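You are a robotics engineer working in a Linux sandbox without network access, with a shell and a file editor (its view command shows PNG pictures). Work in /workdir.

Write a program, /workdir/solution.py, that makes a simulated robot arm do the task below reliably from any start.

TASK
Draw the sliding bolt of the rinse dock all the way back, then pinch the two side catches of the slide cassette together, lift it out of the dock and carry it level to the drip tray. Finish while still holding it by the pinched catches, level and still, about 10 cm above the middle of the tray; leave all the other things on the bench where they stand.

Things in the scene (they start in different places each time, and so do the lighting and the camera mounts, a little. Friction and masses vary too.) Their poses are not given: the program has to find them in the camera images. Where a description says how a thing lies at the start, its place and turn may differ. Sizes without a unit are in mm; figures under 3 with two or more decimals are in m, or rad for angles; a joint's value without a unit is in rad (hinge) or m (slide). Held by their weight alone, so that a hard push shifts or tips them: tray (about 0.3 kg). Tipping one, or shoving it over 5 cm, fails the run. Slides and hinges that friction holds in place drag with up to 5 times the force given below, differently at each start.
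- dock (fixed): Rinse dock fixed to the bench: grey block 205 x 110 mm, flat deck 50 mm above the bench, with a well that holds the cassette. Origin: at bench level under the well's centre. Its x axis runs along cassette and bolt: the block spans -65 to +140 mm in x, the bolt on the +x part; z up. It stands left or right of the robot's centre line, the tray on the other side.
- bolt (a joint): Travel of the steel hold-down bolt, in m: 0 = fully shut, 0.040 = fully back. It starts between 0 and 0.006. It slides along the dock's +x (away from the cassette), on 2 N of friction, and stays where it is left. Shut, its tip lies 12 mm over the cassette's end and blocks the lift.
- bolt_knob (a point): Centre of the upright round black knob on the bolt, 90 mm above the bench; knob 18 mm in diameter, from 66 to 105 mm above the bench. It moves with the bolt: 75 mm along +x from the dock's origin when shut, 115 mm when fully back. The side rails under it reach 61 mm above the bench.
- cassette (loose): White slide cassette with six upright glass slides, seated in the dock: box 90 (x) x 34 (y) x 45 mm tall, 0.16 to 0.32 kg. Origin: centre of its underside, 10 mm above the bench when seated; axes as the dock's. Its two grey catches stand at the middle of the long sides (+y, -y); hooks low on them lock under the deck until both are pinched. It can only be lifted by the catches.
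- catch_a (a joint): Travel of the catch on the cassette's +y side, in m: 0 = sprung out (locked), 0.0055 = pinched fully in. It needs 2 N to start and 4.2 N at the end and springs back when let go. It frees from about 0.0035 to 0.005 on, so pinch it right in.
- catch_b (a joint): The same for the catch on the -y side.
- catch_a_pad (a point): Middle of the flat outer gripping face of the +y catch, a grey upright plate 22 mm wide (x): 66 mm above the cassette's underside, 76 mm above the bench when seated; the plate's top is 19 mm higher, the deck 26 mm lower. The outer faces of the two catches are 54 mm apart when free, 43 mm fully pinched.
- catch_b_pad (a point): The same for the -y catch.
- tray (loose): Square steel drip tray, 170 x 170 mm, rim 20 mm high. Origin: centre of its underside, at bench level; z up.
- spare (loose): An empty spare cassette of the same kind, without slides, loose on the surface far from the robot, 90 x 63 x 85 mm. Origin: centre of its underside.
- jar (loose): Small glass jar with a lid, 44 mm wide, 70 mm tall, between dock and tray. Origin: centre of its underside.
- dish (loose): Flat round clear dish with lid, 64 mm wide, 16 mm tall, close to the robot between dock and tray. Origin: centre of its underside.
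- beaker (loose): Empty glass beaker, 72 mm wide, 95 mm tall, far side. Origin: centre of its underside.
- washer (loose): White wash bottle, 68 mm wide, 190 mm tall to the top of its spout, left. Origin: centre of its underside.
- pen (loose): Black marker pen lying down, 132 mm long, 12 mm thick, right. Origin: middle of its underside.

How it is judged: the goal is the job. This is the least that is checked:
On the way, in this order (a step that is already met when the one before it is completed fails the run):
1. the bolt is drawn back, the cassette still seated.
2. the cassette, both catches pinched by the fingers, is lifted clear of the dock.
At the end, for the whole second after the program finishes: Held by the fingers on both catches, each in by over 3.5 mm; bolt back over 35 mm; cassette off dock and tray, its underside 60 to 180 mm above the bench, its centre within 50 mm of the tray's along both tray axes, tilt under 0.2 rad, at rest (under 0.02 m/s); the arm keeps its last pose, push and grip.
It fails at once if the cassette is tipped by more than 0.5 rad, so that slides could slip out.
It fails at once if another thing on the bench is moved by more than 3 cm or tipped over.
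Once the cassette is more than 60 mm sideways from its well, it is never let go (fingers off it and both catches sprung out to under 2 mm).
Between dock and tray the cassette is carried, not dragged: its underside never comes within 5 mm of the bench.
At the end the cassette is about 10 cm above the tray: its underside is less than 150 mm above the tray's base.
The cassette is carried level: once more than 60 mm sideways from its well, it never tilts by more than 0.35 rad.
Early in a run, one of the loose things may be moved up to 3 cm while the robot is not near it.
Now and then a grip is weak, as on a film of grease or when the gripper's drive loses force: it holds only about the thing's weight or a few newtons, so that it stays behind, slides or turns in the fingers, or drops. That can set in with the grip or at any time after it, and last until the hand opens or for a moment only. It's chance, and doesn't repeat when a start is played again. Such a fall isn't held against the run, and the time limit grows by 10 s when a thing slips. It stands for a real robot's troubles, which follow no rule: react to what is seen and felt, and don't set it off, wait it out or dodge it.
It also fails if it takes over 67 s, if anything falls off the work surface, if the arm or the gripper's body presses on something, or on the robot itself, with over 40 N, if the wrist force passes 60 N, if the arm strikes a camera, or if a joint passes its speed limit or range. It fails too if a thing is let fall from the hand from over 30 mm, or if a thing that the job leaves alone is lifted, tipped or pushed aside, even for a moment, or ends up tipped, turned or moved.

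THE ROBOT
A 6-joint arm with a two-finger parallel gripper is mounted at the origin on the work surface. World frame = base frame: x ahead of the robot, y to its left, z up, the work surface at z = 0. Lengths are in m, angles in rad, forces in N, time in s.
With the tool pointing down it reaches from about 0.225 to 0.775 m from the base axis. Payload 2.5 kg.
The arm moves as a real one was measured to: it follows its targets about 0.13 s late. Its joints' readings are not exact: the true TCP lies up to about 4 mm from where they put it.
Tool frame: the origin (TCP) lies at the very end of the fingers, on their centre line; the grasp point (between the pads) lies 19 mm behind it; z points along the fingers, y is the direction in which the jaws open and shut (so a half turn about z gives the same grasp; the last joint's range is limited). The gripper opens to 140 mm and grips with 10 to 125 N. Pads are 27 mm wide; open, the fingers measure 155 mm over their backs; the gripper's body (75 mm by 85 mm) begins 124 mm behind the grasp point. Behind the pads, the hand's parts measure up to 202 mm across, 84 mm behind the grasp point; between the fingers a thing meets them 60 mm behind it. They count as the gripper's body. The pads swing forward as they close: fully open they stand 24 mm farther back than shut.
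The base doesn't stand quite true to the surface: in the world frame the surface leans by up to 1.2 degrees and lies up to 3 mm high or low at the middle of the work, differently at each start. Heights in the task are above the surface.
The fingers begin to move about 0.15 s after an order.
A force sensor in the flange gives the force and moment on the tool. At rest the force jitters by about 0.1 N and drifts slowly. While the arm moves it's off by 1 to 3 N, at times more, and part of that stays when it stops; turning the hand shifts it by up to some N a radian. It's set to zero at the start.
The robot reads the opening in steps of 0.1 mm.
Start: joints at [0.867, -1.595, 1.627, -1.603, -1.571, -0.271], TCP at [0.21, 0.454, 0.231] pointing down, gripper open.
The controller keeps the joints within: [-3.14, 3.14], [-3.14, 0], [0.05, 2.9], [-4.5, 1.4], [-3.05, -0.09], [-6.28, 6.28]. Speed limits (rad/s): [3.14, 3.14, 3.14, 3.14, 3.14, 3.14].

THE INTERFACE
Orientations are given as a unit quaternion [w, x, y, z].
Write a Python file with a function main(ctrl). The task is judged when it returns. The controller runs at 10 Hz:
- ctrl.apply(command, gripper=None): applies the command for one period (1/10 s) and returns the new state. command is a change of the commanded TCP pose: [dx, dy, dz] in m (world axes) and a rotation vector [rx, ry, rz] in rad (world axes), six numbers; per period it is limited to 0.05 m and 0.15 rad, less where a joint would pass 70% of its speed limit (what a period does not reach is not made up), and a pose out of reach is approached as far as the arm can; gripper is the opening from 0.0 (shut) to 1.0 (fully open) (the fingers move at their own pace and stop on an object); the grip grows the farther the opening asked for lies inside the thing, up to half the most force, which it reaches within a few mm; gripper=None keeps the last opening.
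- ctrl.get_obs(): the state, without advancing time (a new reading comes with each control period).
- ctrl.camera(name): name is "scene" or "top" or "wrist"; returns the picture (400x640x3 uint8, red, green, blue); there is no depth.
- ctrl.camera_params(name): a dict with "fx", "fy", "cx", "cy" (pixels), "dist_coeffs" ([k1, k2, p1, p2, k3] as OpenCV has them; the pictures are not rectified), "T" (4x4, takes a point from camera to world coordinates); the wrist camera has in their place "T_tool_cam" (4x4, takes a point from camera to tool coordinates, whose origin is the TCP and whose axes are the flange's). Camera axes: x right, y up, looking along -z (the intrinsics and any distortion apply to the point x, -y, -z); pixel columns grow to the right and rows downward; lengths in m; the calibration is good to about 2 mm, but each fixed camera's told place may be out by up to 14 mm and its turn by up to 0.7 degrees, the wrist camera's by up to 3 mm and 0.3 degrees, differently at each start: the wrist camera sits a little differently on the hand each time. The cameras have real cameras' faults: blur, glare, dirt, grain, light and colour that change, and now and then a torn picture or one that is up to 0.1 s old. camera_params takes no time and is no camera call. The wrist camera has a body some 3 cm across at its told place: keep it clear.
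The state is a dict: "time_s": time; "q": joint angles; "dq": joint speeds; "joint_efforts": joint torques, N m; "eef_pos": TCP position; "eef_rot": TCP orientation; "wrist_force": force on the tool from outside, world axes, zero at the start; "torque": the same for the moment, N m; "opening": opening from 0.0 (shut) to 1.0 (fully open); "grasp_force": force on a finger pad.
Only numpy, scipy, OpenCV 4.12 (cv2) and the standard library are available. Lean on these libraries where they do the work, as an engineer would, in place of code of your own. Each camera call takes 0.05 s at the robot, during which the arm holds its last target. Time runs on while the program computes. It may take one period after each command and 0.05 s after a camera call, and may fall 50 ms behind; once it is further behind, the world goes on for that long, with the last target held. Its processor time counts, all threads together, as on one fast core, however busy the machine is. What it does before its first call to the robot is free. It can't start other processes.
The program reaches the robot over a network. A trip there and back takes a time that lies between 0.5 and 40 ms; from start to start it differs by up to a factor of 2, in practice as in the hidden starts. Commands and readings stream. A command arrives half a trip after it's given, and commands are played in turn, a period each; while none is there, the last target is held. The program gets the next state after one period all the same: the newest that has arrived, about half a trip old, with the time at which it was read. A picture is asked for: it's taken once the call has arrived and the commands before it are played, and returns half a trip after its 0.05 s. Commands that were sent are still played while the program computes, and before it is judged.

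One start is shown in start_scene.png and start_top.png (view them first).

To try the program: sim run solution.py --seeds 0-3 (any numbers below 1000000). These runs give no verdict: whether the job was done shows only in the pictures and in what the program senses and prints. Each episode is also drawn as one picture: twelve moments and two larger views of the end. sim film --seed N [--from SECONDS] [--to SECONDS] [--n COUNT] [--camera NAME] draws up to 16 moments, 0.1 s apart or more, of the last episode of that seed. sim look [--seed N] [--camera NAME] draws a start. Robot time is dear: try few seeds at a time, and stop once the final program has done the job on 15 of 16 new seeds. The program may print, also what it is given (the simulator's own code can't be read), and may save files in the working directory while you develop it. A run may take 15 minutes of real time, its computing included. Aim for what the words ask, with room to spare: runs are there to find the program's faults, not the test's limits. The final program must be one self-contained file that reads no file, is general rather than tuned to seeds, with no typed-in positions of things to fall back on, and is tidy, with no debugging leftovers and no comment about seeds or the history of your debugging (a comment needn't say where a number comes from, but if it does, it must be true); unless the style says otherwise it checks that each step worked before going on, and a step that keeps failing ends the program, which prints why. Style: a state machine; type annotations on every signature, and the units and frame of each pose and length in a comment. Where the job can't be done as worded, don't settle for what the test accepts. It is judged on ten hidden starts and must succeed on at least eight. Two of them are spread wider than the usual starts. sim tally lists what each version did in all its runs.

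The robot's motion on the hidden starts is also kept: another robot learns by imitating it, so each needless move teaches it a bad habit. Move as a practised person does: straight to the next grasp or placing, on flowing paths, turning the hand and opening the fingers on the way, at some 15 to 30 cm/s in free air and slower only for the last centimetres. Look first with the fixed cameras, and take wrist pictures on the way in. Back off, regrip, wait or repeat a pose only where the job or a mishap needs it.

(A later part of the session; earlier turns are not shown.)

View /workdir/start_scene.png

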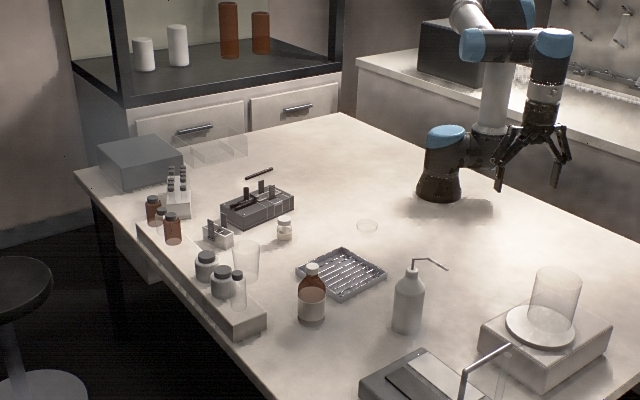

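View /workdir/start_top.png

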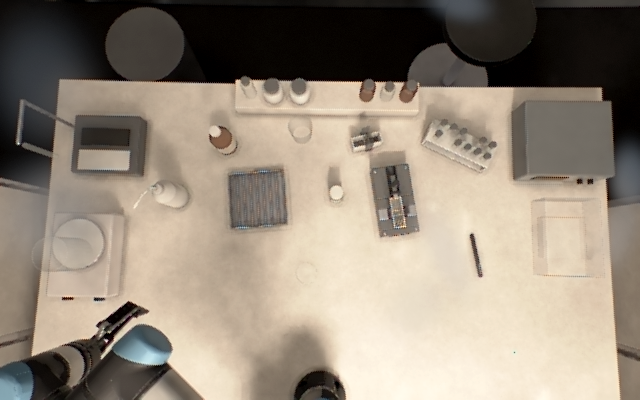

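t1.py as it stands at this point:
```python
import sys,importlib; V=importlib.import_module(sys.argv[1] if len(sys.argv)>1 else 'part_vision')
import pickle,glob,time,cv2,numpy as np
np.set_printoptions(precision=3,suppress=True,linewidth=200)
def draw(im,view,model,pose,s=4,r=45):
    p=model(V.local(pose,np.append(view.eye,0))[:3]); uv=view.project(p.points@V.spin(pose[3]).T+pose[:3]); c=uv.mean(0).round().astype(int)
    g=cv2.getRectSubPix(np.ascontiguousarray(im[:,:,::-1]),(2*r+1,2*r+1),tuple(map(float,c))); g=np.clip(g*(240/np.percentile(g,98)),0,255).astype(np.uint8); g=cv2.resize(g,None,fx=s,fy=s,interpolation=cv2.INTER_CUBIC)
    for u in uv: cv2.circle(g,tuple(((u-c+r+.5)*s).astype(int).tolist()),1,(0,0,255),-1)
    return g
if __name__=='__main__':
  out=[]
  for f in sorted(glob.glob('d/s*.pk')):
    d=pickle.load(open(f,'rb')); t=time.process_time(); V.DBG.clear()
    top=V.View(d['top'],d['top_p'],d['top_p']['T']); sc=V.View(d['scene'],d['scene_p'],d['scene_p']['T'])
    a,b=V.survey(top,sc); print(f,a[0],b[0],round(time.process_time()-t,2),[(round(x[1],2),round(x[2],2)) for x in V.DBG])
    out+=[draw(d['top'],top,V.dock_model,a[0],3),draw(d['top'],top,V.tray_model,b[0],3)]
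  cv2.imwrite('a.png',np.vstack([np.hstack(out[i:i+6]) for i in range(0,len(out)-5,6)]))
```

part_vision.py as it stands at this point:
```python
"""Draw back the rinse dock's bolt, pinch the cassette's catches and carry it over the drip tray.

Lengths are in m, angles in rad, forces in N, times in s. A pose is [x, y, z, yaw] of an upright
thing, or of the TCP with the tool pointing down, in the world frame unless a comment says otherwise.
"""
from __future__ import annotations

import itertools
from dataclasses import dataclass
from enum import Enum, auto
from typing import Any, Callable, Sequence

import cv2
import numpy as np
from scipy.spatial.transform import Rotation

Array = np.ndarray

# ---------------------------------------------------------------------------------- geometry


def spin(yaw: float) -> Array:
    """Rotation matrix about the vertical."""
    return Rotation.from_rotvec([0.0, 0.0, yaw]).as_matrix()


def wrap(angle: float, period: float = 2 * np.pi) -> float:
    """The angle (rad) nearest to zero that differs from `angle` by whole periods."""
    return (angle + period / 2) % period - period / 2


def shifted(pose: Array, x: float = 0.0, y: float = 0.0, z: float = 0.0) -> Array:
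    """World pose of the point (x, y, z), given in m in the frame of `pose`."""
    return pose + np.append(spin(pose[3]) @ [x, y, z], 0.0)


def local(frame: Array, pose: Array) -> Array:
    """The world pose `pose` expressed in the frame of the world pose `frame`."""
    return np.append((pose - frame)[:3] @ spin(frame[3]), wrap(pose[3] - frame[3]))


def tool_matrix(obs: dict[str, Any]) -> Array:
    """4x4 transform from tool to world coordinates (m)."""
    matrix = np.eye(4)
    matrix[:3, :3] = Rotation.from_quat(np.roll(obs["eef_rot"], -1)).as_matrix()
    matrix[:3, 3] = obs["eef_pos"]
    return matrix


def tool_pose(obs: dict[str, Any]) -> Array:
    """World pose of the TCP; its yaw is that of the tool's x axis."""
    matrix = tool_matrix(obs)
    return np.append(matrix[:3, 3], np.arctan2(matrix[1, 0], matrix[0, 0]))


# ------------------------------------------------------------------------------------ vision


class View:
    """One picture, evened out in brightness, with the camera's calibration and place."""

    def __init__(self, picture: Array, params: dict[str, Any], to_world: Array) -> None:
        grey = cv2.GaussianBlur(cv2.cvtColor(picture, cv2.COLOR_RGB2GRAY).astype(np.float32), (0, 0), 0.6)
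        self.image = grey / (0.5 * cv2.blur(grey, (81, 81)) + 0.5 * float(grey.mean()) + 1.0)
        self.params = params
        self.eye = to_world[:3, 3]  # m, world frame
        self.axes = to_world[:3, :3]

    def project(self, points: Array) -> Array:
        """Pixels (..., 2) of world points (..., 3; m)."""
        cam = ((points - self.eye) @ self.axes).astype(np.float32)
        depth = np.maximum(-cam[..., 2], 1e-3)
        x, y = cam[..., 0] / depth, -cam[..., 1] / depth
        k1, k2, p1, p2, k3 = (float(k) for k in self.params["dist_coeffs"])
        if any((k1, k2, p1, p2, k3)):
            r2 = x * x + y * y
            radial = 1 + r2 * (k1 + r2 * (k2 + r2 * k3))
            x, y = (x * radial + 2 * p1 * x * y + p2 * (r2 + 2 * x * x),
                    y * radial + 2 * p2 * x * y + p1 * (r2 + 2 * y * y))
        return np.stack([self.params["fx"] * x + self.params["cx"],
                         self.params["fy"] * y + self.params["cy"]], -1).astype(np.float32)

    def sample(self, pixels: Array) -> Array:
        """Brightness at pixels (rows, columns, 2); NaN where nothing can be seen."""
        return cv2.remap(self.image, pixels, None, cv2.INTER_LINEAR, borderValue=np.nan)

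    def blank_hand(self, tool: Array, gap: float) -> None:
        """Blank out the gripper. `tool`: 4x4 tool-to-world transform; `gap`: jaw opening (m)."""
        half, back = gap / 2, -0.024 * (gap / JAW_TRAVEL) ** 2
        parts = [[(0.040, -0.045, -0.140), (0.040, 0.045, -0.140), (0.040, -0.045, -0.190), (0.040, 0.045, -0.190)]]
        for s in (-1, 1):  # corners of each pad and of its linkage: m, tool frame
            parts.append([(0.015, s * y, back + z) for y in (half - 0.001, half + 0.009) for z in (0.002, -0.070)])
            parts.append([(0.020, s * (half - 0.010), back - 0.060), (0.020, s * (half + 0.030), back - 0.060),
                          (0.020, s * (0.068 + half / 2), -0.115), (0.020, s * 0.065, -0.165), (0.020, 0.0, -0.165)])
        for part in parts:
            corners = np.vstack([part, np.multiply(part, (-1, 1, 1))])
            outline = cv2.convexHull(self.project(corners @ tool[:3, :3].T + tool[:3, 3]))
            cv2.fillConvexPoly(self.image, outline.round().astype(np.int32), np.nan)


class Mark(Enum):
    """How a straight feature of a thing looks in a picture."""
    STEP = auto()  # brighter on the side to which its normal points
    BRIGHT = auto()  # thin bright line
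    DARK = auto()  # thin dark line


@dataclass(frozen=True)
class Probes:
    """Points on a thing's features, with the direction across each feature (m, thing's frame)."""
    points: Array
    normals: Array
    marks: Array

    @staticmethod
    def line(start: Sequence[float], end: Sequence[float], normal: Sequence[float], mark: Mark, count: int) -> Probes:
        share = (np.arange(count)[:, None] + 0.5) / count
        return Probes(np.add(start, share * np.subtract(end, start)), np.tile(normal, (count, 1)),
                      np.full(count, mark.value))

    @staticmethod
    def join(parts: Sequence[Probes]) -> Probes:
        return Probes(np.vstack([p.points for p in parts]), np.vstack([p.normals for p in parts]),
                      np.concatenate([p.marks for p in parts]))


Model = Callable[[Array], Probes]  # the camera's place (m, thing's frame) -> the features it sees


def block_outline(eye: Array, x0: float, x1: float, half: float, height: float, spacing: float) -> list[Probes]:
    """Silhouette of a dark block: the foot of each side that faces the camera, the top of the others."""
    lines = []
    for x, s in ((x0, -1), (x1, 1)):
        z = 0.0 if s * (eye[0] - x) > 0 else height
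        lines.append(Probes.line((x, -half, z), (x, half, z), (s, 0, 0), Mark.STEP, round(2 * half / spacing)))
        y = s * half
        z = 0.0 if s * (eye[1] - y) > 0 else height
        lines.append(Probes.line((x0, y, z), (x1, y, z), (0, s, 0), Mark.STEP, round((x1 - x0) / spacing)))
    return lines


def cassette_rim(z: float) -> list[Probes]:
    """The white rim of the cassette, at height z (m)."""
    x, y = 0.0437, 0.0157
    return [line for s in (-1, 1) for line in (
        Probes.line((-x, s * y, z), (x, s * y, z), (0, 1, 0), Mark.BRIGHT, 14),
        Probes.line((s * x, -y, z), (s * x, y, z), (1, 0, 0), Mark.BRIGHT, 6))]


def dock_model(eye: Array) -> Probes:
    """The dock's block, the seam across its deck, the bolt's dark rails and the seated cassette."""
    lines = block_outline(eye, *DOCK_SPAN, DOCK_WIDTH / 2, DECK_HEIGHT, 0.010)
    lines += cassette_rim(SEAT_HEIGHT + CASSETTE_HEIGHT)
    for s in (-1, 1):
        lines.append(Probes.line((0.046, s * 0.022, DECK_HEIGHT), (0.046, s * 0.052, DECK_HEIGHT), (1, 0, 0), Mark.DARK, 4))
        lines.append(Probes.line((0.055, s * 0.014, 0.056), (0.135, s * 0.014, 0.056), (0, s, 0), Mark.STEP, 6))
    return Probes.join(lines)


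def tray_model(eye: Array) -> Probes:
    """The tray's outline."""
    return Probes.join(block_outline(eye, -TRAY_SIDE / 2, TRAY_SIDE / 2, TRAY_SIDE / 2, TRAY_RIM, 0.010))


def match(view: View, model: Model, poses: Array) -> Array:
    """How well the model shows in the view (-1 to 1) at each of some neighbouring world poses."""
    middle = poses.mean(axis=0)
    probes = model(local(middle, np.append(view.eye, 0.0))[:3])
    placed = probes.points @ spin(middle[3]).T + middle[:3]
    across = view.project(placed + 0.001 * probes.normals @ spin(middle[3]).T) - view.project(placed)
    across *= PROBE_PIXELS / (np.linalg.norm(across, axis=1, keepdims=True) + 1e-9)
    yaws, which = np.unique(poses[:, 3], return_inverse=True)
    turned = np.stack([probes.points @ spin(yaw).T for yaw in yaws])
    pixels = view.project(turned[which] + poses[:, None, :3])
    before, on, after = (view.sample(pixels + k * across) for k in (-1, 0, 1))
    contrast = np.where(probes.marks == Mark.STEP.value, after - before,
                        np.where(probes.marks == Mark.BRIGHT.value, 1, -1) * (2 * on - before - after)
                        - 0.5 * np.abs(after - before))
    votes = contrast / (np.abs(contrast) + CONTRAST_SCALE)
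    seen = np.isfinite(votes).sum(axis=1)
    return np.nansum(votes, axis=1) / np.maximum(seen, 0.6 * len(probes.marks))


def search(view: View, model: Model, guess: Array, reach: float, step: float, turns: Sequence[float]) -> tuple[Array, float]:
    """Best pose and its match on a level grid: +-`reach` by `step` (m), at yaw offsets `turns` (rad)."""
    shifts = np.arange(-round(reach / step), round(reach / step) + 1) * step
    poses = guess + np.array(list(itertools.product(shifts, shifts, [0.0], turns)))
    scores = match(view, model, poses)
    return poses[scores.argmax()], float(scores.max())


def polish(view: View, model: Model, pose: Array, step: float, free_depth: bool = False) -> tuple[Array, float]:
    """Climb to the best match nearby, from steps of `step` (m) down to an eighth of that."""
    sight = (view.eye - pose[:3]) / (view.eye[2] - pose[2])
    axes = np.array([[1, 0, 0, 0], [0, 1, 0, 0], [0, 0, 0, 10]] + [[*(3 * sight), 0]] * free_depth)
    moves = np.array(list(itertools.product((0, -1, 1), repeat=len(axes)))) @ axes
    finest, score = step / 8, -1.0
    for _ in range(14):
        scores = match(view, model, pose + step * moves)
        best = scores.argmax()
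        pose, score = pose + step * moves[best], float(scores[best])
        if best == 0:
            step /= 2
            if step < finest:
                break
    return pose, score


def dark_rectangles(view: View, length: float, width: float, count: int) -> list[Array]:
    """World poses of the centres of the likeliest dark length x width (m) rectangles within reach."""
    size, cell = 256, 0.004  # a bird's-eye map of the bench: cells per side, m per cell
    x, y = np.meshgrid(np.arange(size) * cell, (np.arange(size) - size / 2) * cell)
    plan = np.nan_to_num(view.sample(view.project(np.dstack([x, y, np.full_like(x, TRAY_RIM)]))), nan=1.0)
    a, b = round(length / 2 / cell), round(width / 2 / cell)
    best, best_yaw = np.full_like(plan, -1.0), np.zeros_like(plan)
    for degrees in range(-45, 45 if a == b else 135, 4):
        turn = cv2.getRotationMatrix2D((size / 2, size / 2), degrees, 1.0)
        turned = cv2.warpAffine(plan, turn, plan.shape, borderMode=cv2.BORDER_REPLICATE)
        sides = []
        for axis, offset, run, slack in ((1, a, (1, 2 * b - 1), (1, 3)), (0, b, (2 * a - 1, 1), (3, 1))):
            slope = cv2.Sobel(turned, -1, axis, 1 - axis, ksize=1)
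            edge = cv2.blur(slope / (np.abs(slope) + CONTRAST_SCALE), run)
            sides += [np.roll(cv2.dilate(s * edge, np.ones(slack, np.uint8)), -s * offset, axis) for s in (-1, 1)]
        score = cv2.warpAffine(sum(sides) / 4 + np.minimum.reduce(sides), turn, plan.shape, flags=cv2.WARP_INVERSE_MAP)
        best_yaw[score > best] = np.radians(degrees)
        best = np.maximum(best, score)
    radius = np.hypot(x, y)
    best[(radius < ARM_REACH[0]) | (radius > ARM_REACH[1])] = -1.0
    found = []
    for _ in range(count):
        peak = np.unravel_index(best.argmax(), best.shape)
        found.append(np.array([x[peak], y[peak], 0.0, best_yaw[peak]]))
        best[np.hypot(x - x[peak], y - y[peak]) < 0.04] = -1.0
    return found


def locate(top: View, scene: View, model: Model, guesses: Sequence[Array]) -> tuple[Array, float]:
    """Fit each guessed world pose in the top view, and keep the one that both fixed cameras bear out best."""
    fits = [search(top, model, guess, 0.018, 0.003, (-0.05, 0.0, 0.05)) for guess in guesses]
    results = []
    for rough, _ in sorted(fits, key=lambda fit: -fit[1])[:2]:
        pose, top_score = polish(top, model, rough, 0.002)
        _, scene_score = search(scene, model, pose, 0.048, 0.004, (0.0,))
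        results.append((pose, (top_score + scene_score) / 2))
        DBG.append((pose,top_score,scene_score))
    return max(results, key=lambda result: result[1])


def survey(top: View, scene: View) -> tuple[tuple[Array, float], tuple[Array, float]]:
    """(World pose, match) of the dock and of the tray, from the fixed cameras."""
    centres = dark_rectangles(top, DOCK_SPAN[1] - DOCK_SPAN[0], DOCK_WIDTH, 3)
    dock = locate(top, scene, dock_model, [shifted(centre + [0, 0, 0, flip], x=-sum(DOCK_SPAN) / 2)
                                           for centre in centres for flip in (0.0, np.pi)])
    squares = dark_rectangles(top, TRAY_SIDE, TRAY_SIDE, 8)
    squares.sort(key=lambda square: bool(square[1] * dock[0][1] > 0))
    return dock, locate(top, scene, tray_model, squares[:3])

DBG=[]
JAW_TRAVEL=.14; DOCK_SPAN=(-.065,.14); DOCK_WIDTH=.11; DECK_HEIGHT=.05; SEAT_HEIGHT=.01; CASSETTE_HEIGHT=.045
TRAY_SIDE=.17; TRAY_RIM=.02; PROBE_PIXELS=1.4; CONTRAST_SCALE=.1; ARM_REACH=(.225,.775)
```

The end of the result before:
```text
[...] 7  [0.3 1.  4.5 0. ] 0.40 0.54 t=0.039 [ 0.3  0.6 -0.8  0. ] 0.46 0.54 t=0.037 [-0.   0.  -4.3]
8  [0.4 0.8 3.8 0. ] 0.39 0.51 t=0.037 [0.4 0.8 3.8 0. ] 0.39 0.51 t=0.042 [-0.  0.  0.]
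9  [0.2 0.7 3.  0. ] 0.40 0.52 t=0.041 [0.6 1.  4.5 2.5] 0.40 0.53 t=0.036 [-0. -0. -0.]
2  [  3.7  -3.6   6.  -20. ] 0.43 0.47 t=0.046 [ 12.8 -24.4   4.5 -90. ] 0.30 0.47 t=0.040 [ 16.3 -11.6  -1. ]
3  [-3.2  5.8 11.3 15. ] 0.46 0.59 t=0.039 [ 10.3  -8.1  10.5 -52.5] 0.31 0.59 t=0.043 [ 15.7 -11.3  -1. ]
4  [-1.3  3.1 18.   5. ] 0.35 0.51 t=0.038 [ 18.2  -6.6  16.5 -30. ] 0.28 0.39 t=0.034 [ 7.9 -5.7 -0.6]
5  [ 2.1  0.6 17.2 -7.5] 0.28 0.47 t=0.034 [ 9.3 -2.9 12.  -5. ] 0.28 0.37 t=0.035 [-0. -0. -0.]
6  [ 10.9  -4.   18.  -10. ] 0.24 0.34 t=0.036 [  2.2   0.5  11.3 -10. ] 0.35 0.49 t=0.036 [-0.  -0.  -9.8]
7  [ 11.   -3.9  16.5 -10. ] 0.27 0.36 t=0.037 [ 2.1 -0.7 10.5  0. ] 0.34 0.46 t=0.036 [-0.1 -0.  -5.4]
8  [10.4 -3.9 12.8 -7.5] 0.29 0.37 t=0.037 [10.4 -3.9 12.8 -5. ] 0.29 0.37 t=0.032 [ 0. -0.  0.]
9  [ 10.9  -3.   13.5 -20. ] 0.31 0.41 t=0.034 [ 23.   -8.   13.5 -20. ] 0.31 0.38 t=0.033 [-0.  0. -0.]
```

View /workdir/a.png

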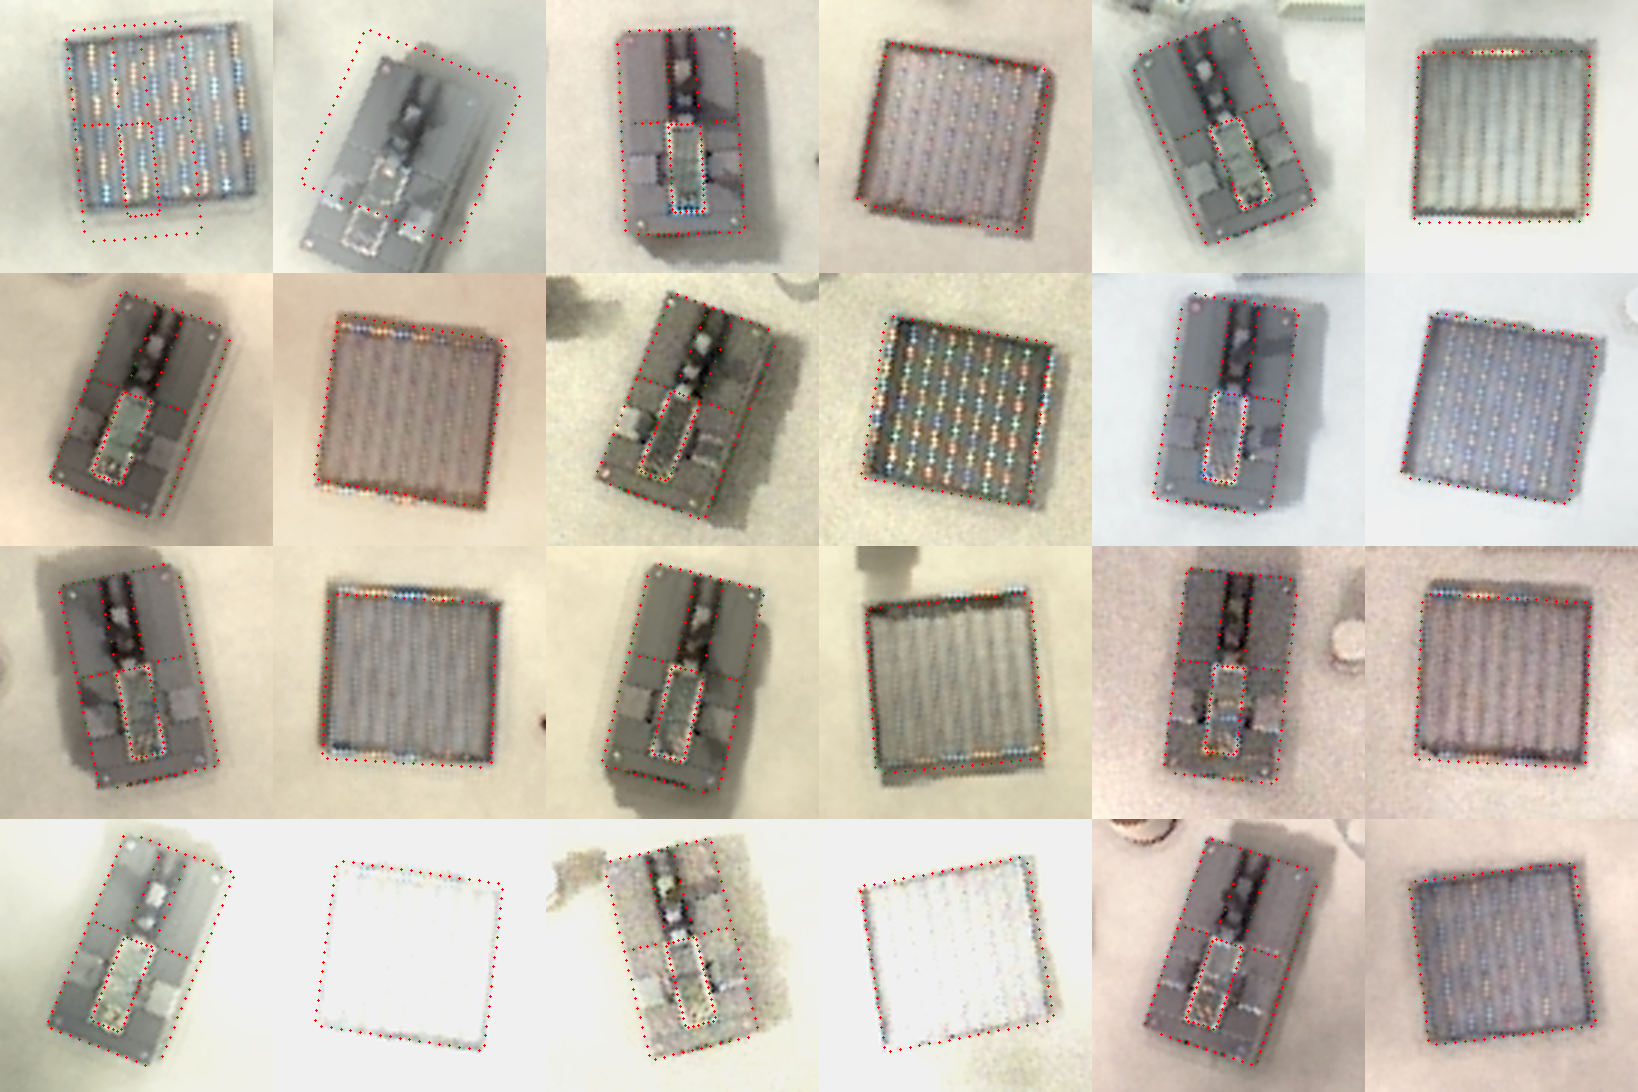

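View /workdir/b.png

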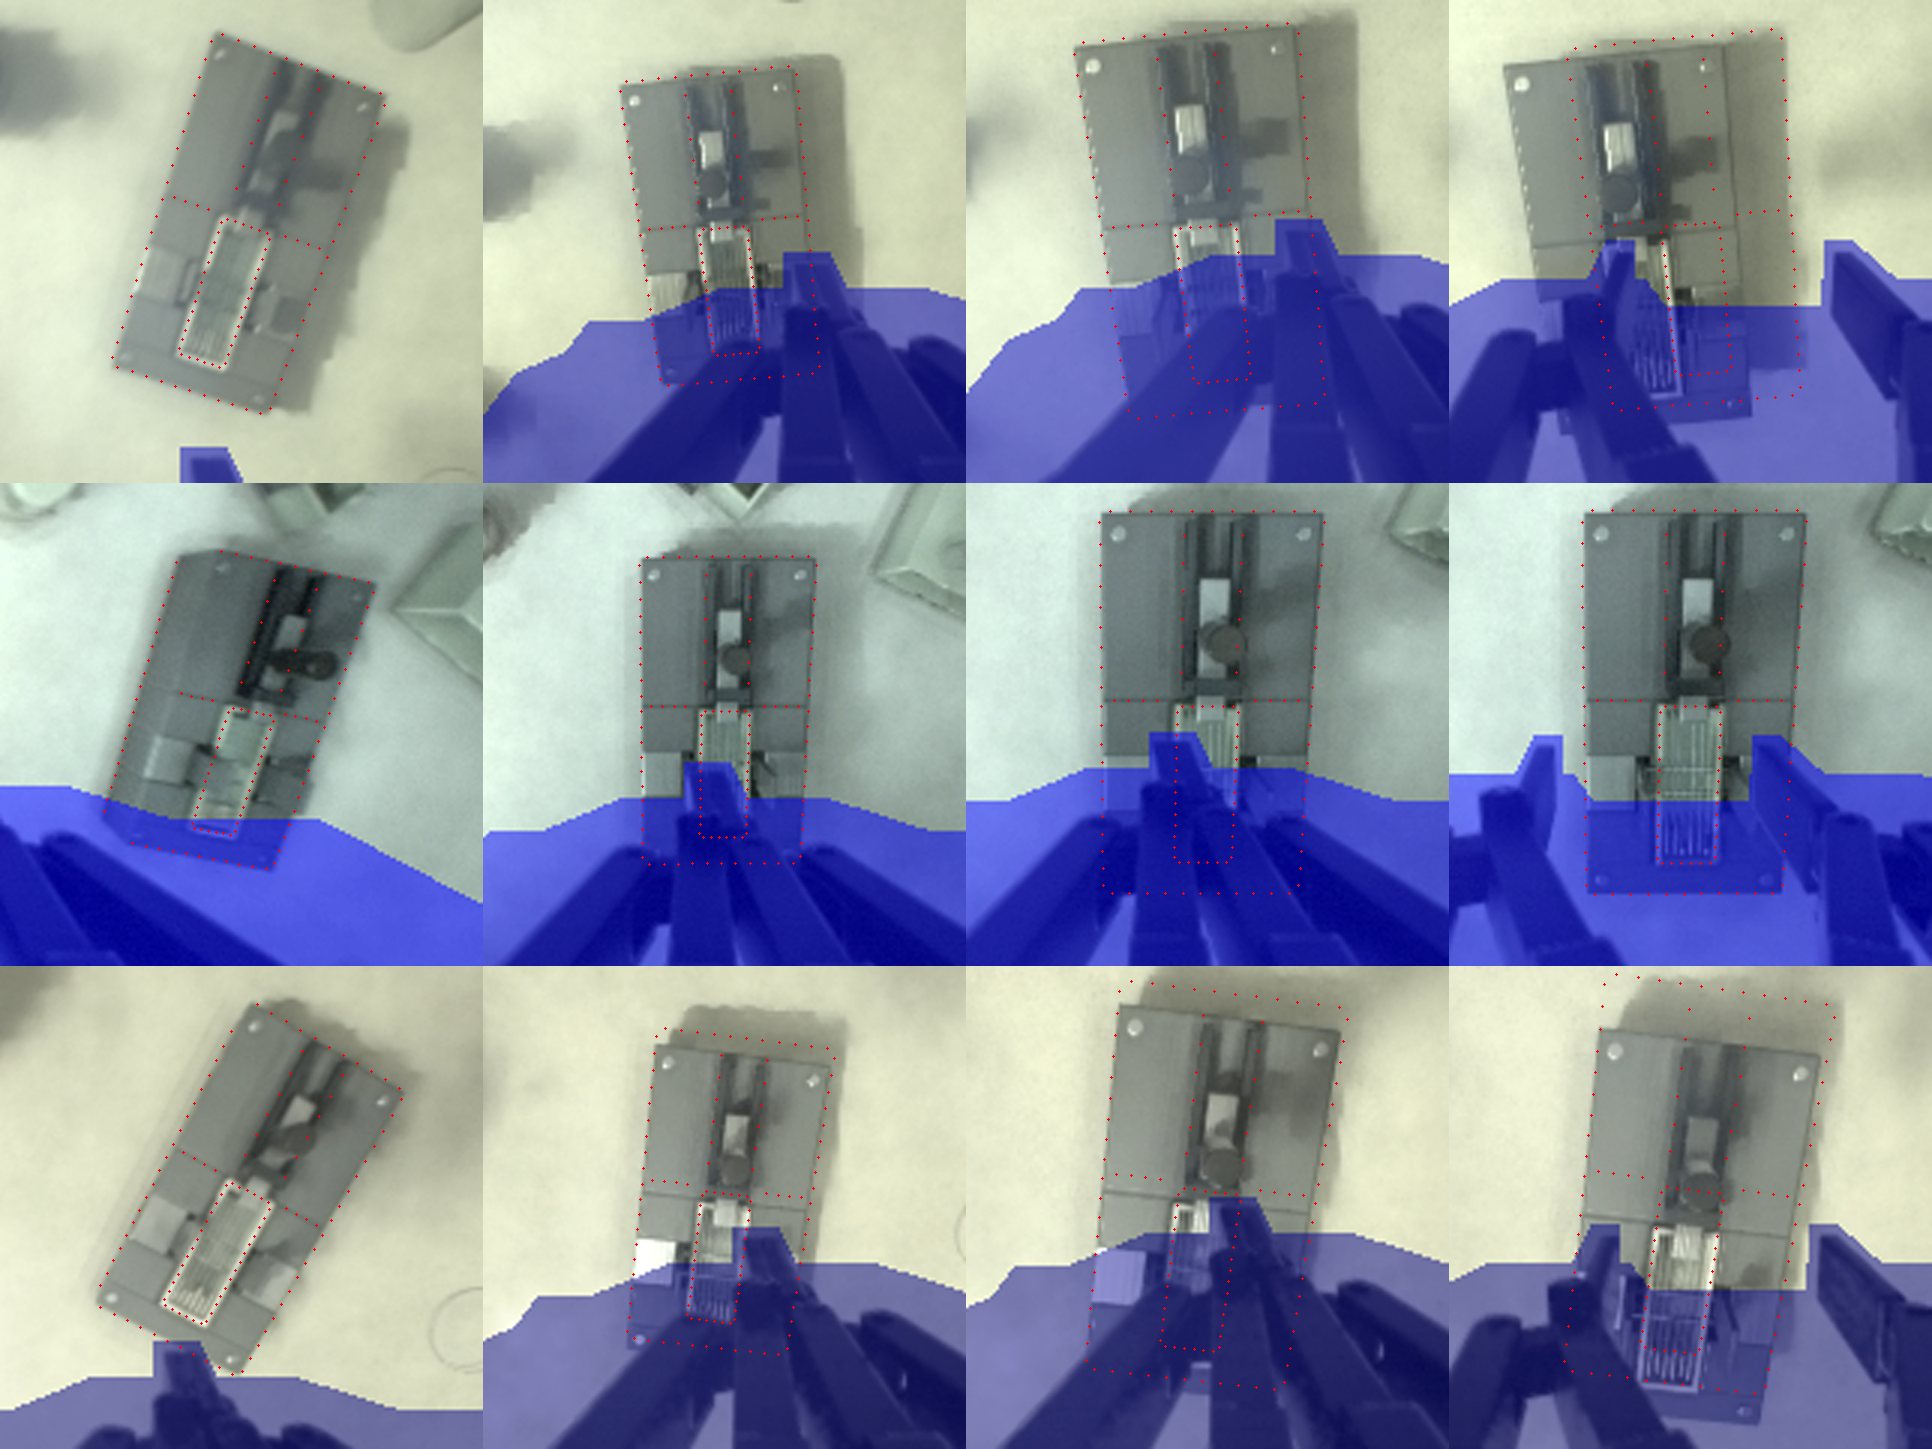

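```bash
cd /workdir; python3 - <<'E'
s=open('part_vision.py').read()
a=s.index("        half, back = gap"); b=s.index("class Mark")
s=s[:a]+'''        half, back = gap / 2, -0.024 * (gap / JAW_TRAVEL) ** 2
        for s in (-1, 1):  # corners of each pad and of its linkage: m, tool frame
            pad = [(x, s * y, back + z) for x in (-0.015, 0.015) for y in (half - 0.001, half + 0.009) for z in (0.002, -0.070)]
            linkage = [(x, s * y, z) for x in (-0.015, 0.015) for y, z in (
                (half - 0.002, back - 0.062), (half + 0.030, back - 0.062), (0.066 + half / 2, -0.125), (0.0, -0.150))]
            for corners in (pad, linkage):
                outline = cv2.convexHull(self.project(np.array(corners) @ tool[:3, :3].T + tool[:3, 3]))
                cv2.fillConvexPoly(self.image, outline.round().astype(np.int32), np.nan)


'''+s[b:]
a=s.index("def cassette_rim"); b=s.index("def tray_model")
s=s[:a]+'''def cassette_rim(z: float) -> list[Probes]:
    """The white rim of the cassette, at height z (m)."""
    x, y = 0.0437, 0.0157
    return [line for s in (-1, 1) for line in (
        Probes.line((-x, s * y, z), (x, s * y, z), (0, 1, 0), Mark.BRIGHT, 12),
        Probes.line((s * x, -y, z), (s * x, y, z), (1, 0, 0), Mark.BRIGHT, 6))]


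def dock_model(eye: Array) -> Probes:
    """The dock's block, what shows on its deck, and the seated cassette."""
    deck, rim = DECK_HEIGHT, SEAT_HEIGHT + CASSETTE_HEIGHT
    lines = block_outline(eye, *DOCK_SPAN, DOCK_WIDTH / 2, deck, 0.012) + cassette_rim(rim)
    for s in (-1, 1):
        lines += [
            Probes.line((0.046, s * 0.022, deck), (0.046, s * 0.052, deck), (1, 0, 0), Mark.DARK, 5),  # seam
            Probes.line((0.055, s * 0.014, 0.056), (0.135, s * 0.014, 0.056), (0, s, 0), Mark.STEP, 6),  # rail
            Probes.line((0.088, s * 0.007, 0.064), (0.102, s * 0.007, 0.064), (0, -s, 0), Mark.STEP, 2),  # bolt
            Probes.line((-0.044, s * 0.0175, rim), (0.044, s * 0.0175, rim), (0, -s, 0), Mark.STEP, 6),  # well's side
            Probes.line((s * 0.0455, -0.017, rim), (s * 0.0455, 0.017, rim), (-s, 0, 0), Mark.STEP, 4),  # well's end
            Probes.line((0.015, s * 0.020, deck), (0.015, s * 0.027, deck), (1, 0, 0), Mark.STEP, 2)]  # catch's slot
        for x, (u, v) in itertools.product((-0.0565, 0.1305), ((1, 0), (-1, 0), (0, 1), (0, -1))):  # screw heads
            spot = (x + 0.0033 * u, s * 0.0465 + 0.0033 * v, deck + 0.001)
            lines.append(Probes.line(spot, spot, (-u, -v, 0), Mark.STEP, 1))
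    return Probes.join(lines)


'''+s[b:]
a=s.index("def match"); b=s.index("def dark_rect")
s=s[:a]+'''def match(view: View, probes: Probes, poses: Array) -> Array:
    """How well the features show in the view (-1 to 1) at each of some neighbouring world poses."""
    yaws, which = np.unique(poses[:, 3], return_inverse=True)
    turned = np.stack([probes.points @ spin(yaw).T for yaw in yaws])
    middle = poses.mean(axis=0)
    placed = probes.points @ spin(middle[3]).T + middle[:3]
    across = view.project(placed + 0.001 * probes.normals @ spin(middle[3]).T) - view.project(placed)
    across *= PROBE_PIXELS / (np.linalg.norm(across, axis=1, keepdims=True) + 1e-9)
    pixels = view.project(turned[which] + poses[:, None, :3])
    before, on, after = (view.sample(pixels + k * across) for k in (-1, 0, 1))
    line_sign = np.where(probes.marks == Mark.BRIGHT.value, 1, -1).astype(np.float32)
    contrast = np.where(probes.marks == Mark.STEP.value, after - before,
                        line_sign * (2 * on - before - after) - 0.5 * np.abs(after - before))
    votes = contrast / (np.abs(contrast) + CONTRAST_SCALE)
    return np.nansum(votes, axis=1) / np.maximum(np.isfinite(votes).sum(axis=1), 0.6 * len(probes.marks))


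def climb(view: View, probes: Probes, pose: Array, free_depth: bool) -> Fit:
    """Climb from a world pose to the best match nearby, in ever smaller steps."""
    sight = (view.eye - pose[:3]) / (view.eye[2] - pose[2])
    axes = np.array([[1, 0, 0, 0], [0, 1, 0, 0], [0, 0, 0, 10]] + [[*(3 * sight), 0]] * free_depth)
    moves = np.array(list(itertools.product((0, -1, 1), repeat=len(axes)))) @ axes
    step, score = 0.0016, -1.0  # m
    for _ in range(12):
        scores = match(view, probes, pose + step * moves)
        best = scores.argmax()
        pose, score = pose + step * moves[best], float(scores[best])
        step /= 2 if best == 0 else 1
        if step < 0.0003:
            break
    return Fit(pose, score)


def fit(view: View, model: Model, guess: Array, reach: float, turns: Sequence[float] = (0.0,),
        free_depth: bool = False, starts: int = 1) -> Fit:
    """Fit a model within `reach` (m) of a guessed world pose, trying the yaw offsets `turns` (rad).

    The best `starts` separate places on a grid are refined. With `free_depth` the height is fitted too.
    """
    probes = model(local(guess, np.append(view.eye, 0.0))[:3])
    shifts = np.arange(-round(reach / GRID_STEP), round(reach / GRID_STEP) + 1) * GRID_STEP
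    poses = guess + np.stack(np.meshgrid(shifts, shifts, [0.0], turns), -1).reshape(-1, 4)
    scores = match(view, probes, poses)
    fits = []
    for _ in range(starts):
        start = poses[scores.argmax()]
        fits.append(climb(view, probes, start, free_depth))
        scores[np.linalg.norm((poses - start)[:, :2], axis=1) < 2.5 * GRID_STEP] = -1.0
    return max(fits, key=lambda found: found.score)


'''+s[b:]
s=s.replace("Model = Callable",'''@dataclass(frozen=True)
class Fit:
    """A thing's world pose as found in a picture, and how well it matches there (-1 to 1)."""
    pose: Array
    score: float


Model = Callable''')
a=s.index("def locate"); b=s.index("DBG=[]")
s=s[:a]+'''def locate(top: View, scene: View, model: Model, guesses: Sequence[Array]) -> Fit:
    """Fit each guessed world pose in the top view, and keep the one that both fixed cameras bear out best."""
    fits = sorted((fit(top, model, guess, 0.030, (-0.06, 0.0, 0.06)) for guess in guesses), key=lambda f: -f.score)
    fits = [(f,fit(scene, model, f.pose, 0.045)) for f in fits[:2]]
    DBG.extend((a.pose,a.score,b.score) for a,b in fits)
    return max((Fit(a.pose,(a.score+b.score)/2) for a,b in fits), key=lambda f: f.score)


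def survey(top: View, scene: View) -> tuple[Fit, Fit]:
    """The dock and the tray, from the fixed cameras."""
    tray = locate(top, scene, tray_model, dark_rectangles(top, TRAY_SIDE, TRAY_SIDE, 5))
    centres = dark_rectangles(top, DOCK_SPAN[1] - DOCK_SPAN[0], DOCK_WIDTH, 12)
    centres.sort(key=lambda centre: bool(centre[1] * tray.pose[1] > 0))
    guesses = [shifted(centre + [0, 0, 0, flip], x=-sum(DOCK_SPAN) / 2) for centre in centres[:3] for flip in (0.0, np.pi)]
    return locate(top, scene, dock_model, guesses), tray

GRID_STEP=.003
'''+s[b:]
open('part_vision.py','w').write(s)
s=open('t1.py').read().replace('a[0]','a.pose').replace('b[0]','b.pose'); open('t1.py','w').write(s)
E
cat > t2.py <<'E'
from t1 import *
out=[]
for f,g in zip(sorted(glob.glob('w/*.pk')),([0.5839,0.2023,0,-.326],[.5679,-.2134,0,.3665],[.4883,.2483,0,-.376])):
    d=pickle.load(open(f,'rb')); np.set_printoptions(precision=1)
    for k,(im,o0,o1,n) in enumerate(d['pics']):
        if k<2: continue
        t=time.process_time()
        u=1-.052/(o1['time_s']-o0['time_s'])
        T=V.tool_matrix(o0)*(1-u)+u*V.tool_matrix(o1); v=V.View(im,d['par'],T@d['par']['T_tool_cam']); v.blank_hand(T,o0['opening']*.14)
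        r=V.fit(v,V.dock_model,np.array(g)+[.02,-.025,0,.02],.048,(-.035,0,.035),True,3); p=r.pose
        print(k,f' {(p-g)*1e3} {r.score:.2f} t={time.process_time()-t:.3f}')
        if k in(3,5,8,9):
            im=im.copy(); im[np.isnan(v.image)]=im[np.isnan(v.image)]//2+np.array([0,0,60],np.uint8); out.append(draw(im,v,V.dock_model,p,3,80))
cv2.imwrite('b.png',np.vstack([np.hstack(out[i:i+4]) for i in range(0,12,4)]))
E
export OMP_NUM_THREADS=1; python3 t1.py; python3 t2.py
```

View /workdir/b.png

```text
d/s000.pk [ 0.5    0.252  0.    -0.399] [ 0.414 -0.178  0.     0.092] 0.34 [(0.62, 0.73), (0.47, 0.73), (0.42, 0.42), (0.19, 0.24)]
d/s001.pk [ 0.473 -0.24   0.     0.066] [ 0.513  0.176  0.    -0.149] 0.3 [(0.54, 0.84), (0.43, 0.44), (0.47, 0.37), (0.47, 0.37)]
d/s002.pk [ 0.555 -0.194  0.     0.361] [ 0.362  0.296  0.    -0.013] 0.29 [(0.66, 0.71), (0.39, 0.43), (0.47, 0.26), (0.46, 0.26)]
d/s003.pk [ 0.528  0.278  0.    -0.343] [ 0.465 -0.244  0.    -0.157] 0.28 [(0.75, 0.8), (0.39, 0.43), (0.51, 0.43), (0.51, 0.43)]
d/s004.pk [ 0.599  0.205  0.    -0.341] [ 0.488 -0.244  0.    -0.153] 0.28 [(0.78, 0.77), (0.6, 0.39), (0.5, 0.43), (0.22, 0.15)]
d/s005.pk [ 0.558 -0.234  0.    -0.181] [ 0.528  0.164  0.    -0.187] 0.27 [(0.76, 0.8), (0.42, 0.49), (0.55, 0.48), (0.25, 0.48)]
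d/s006.pk [0.495 0.291 0.    0.234] [ 0.547 -0.313  0.    -0.039] 0.27 [(0.71, 0.79), (0.36, 0.43), (0.54, 0.37), (0.54, 0.37)]
d/s007.pk [ 0.447 -0.208  0.    -0.215] [0.569 0.207 0.    0.126] 0.28 [(0.69, 0.74), (0.31, 0.55), (0.57, 0.46), (0.19, 0.09)]
d/s008.pk [ 0.602  0.097  0.    -0.095] [ 0.608 -0.289  0.    -0.039] 0.3 [(0.72, 0.75), (0.36, 0.31), (0.56, 0.46), (0.2, 0.31)]
d/s009.pk [ 0.333  0.28   0.    -0.371] [ 0.407 -0.2    0.    -0.149] 0.3 [(0.31, 0.78), (0.24, 0.24), (0.46, 0.45), (0.2, 0.24)]
d/s010.pk [ 0.563 -0.08   0.     0.21 ] [0.458 0.248 0.    0.148] 0.28 [(0.56, 0.63), (0.35, 0.38), (0.44, 0.35), (0.23, 0.24)]
d/s011.pk [ 0.609  0.243  0.    -0.293] [ 0.546 -0.214  0.     0.142] 0.28 [(0.74, 0.74), (0.74, 0.75), (0.51, 0.39), (0.31, 0.39)]
2  [ 1.6  0.2  6.  -7. ] 0.49 t=0.066
3  [ 0.8 -0.   6.  -3. ] 0.50 t=0.042
4  [ 0.7 -0.8  6.  -7. ] 0.57 t=0.044
5  [ 0.6 -1.1  8.4  0. ] 0.51 t=0.043
6  [ 0.  -0.8  7.2  1. ] 0.52 t=0.044
7  [ 0.7 -0.8  6.   1. ] 0.51 t=0.043
8  [ 1.1 -0.9  8.4  1. ] 0.48 t=0.046
9  [ 1.4 -0.7  9.6 -3. ] 0.50 t=0.050
2  [ 2.7 -1.2 -4.8 12. ] 0.45 t=0.045
3  [ 0.5  1.5 -1.2  0. ] 0.57 t=0.047
4  [ -0.1   2.2   3.6 -11. ] 0.56 t=0.043
5  [0.5 1.4 3.6 1. ] 0.61 t=0.042
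6  [0.4 1.3 4.8 1. ] 0.60 t=0.042
7  [0.2 1.2 3.6 1. ] 0.59 t=0.044
8  [0.3 1.  3.6 0. ] 0.58 t=0.047
9  [0.3 1.  3.6 0. ] 0.62 t=0.043
2  [  6.6  -9.7   6.  -43. ] 0.47 t=0.048
3  [  1.8   0.1   8.4 -15. ] 0.61 t=0.041
4  [ 0.8  1.4 14.4 -3. ] 0.54 t=0.041
5  [  1.6   1.2  12.  -15. ] 0.52 t=0.042
6  [ 1.2 -0.3 15.6  1. ] 0.51 t=0.043
7  [ 1.1 -0.4 10.8  1. ] 0.46 t=0.045
8  [ 1.2 -1.1 13.2  5. ] 0.46 t=0.041
9  [  1.2   0.2  10.8 -11. ] 0.61 t=0.043
```

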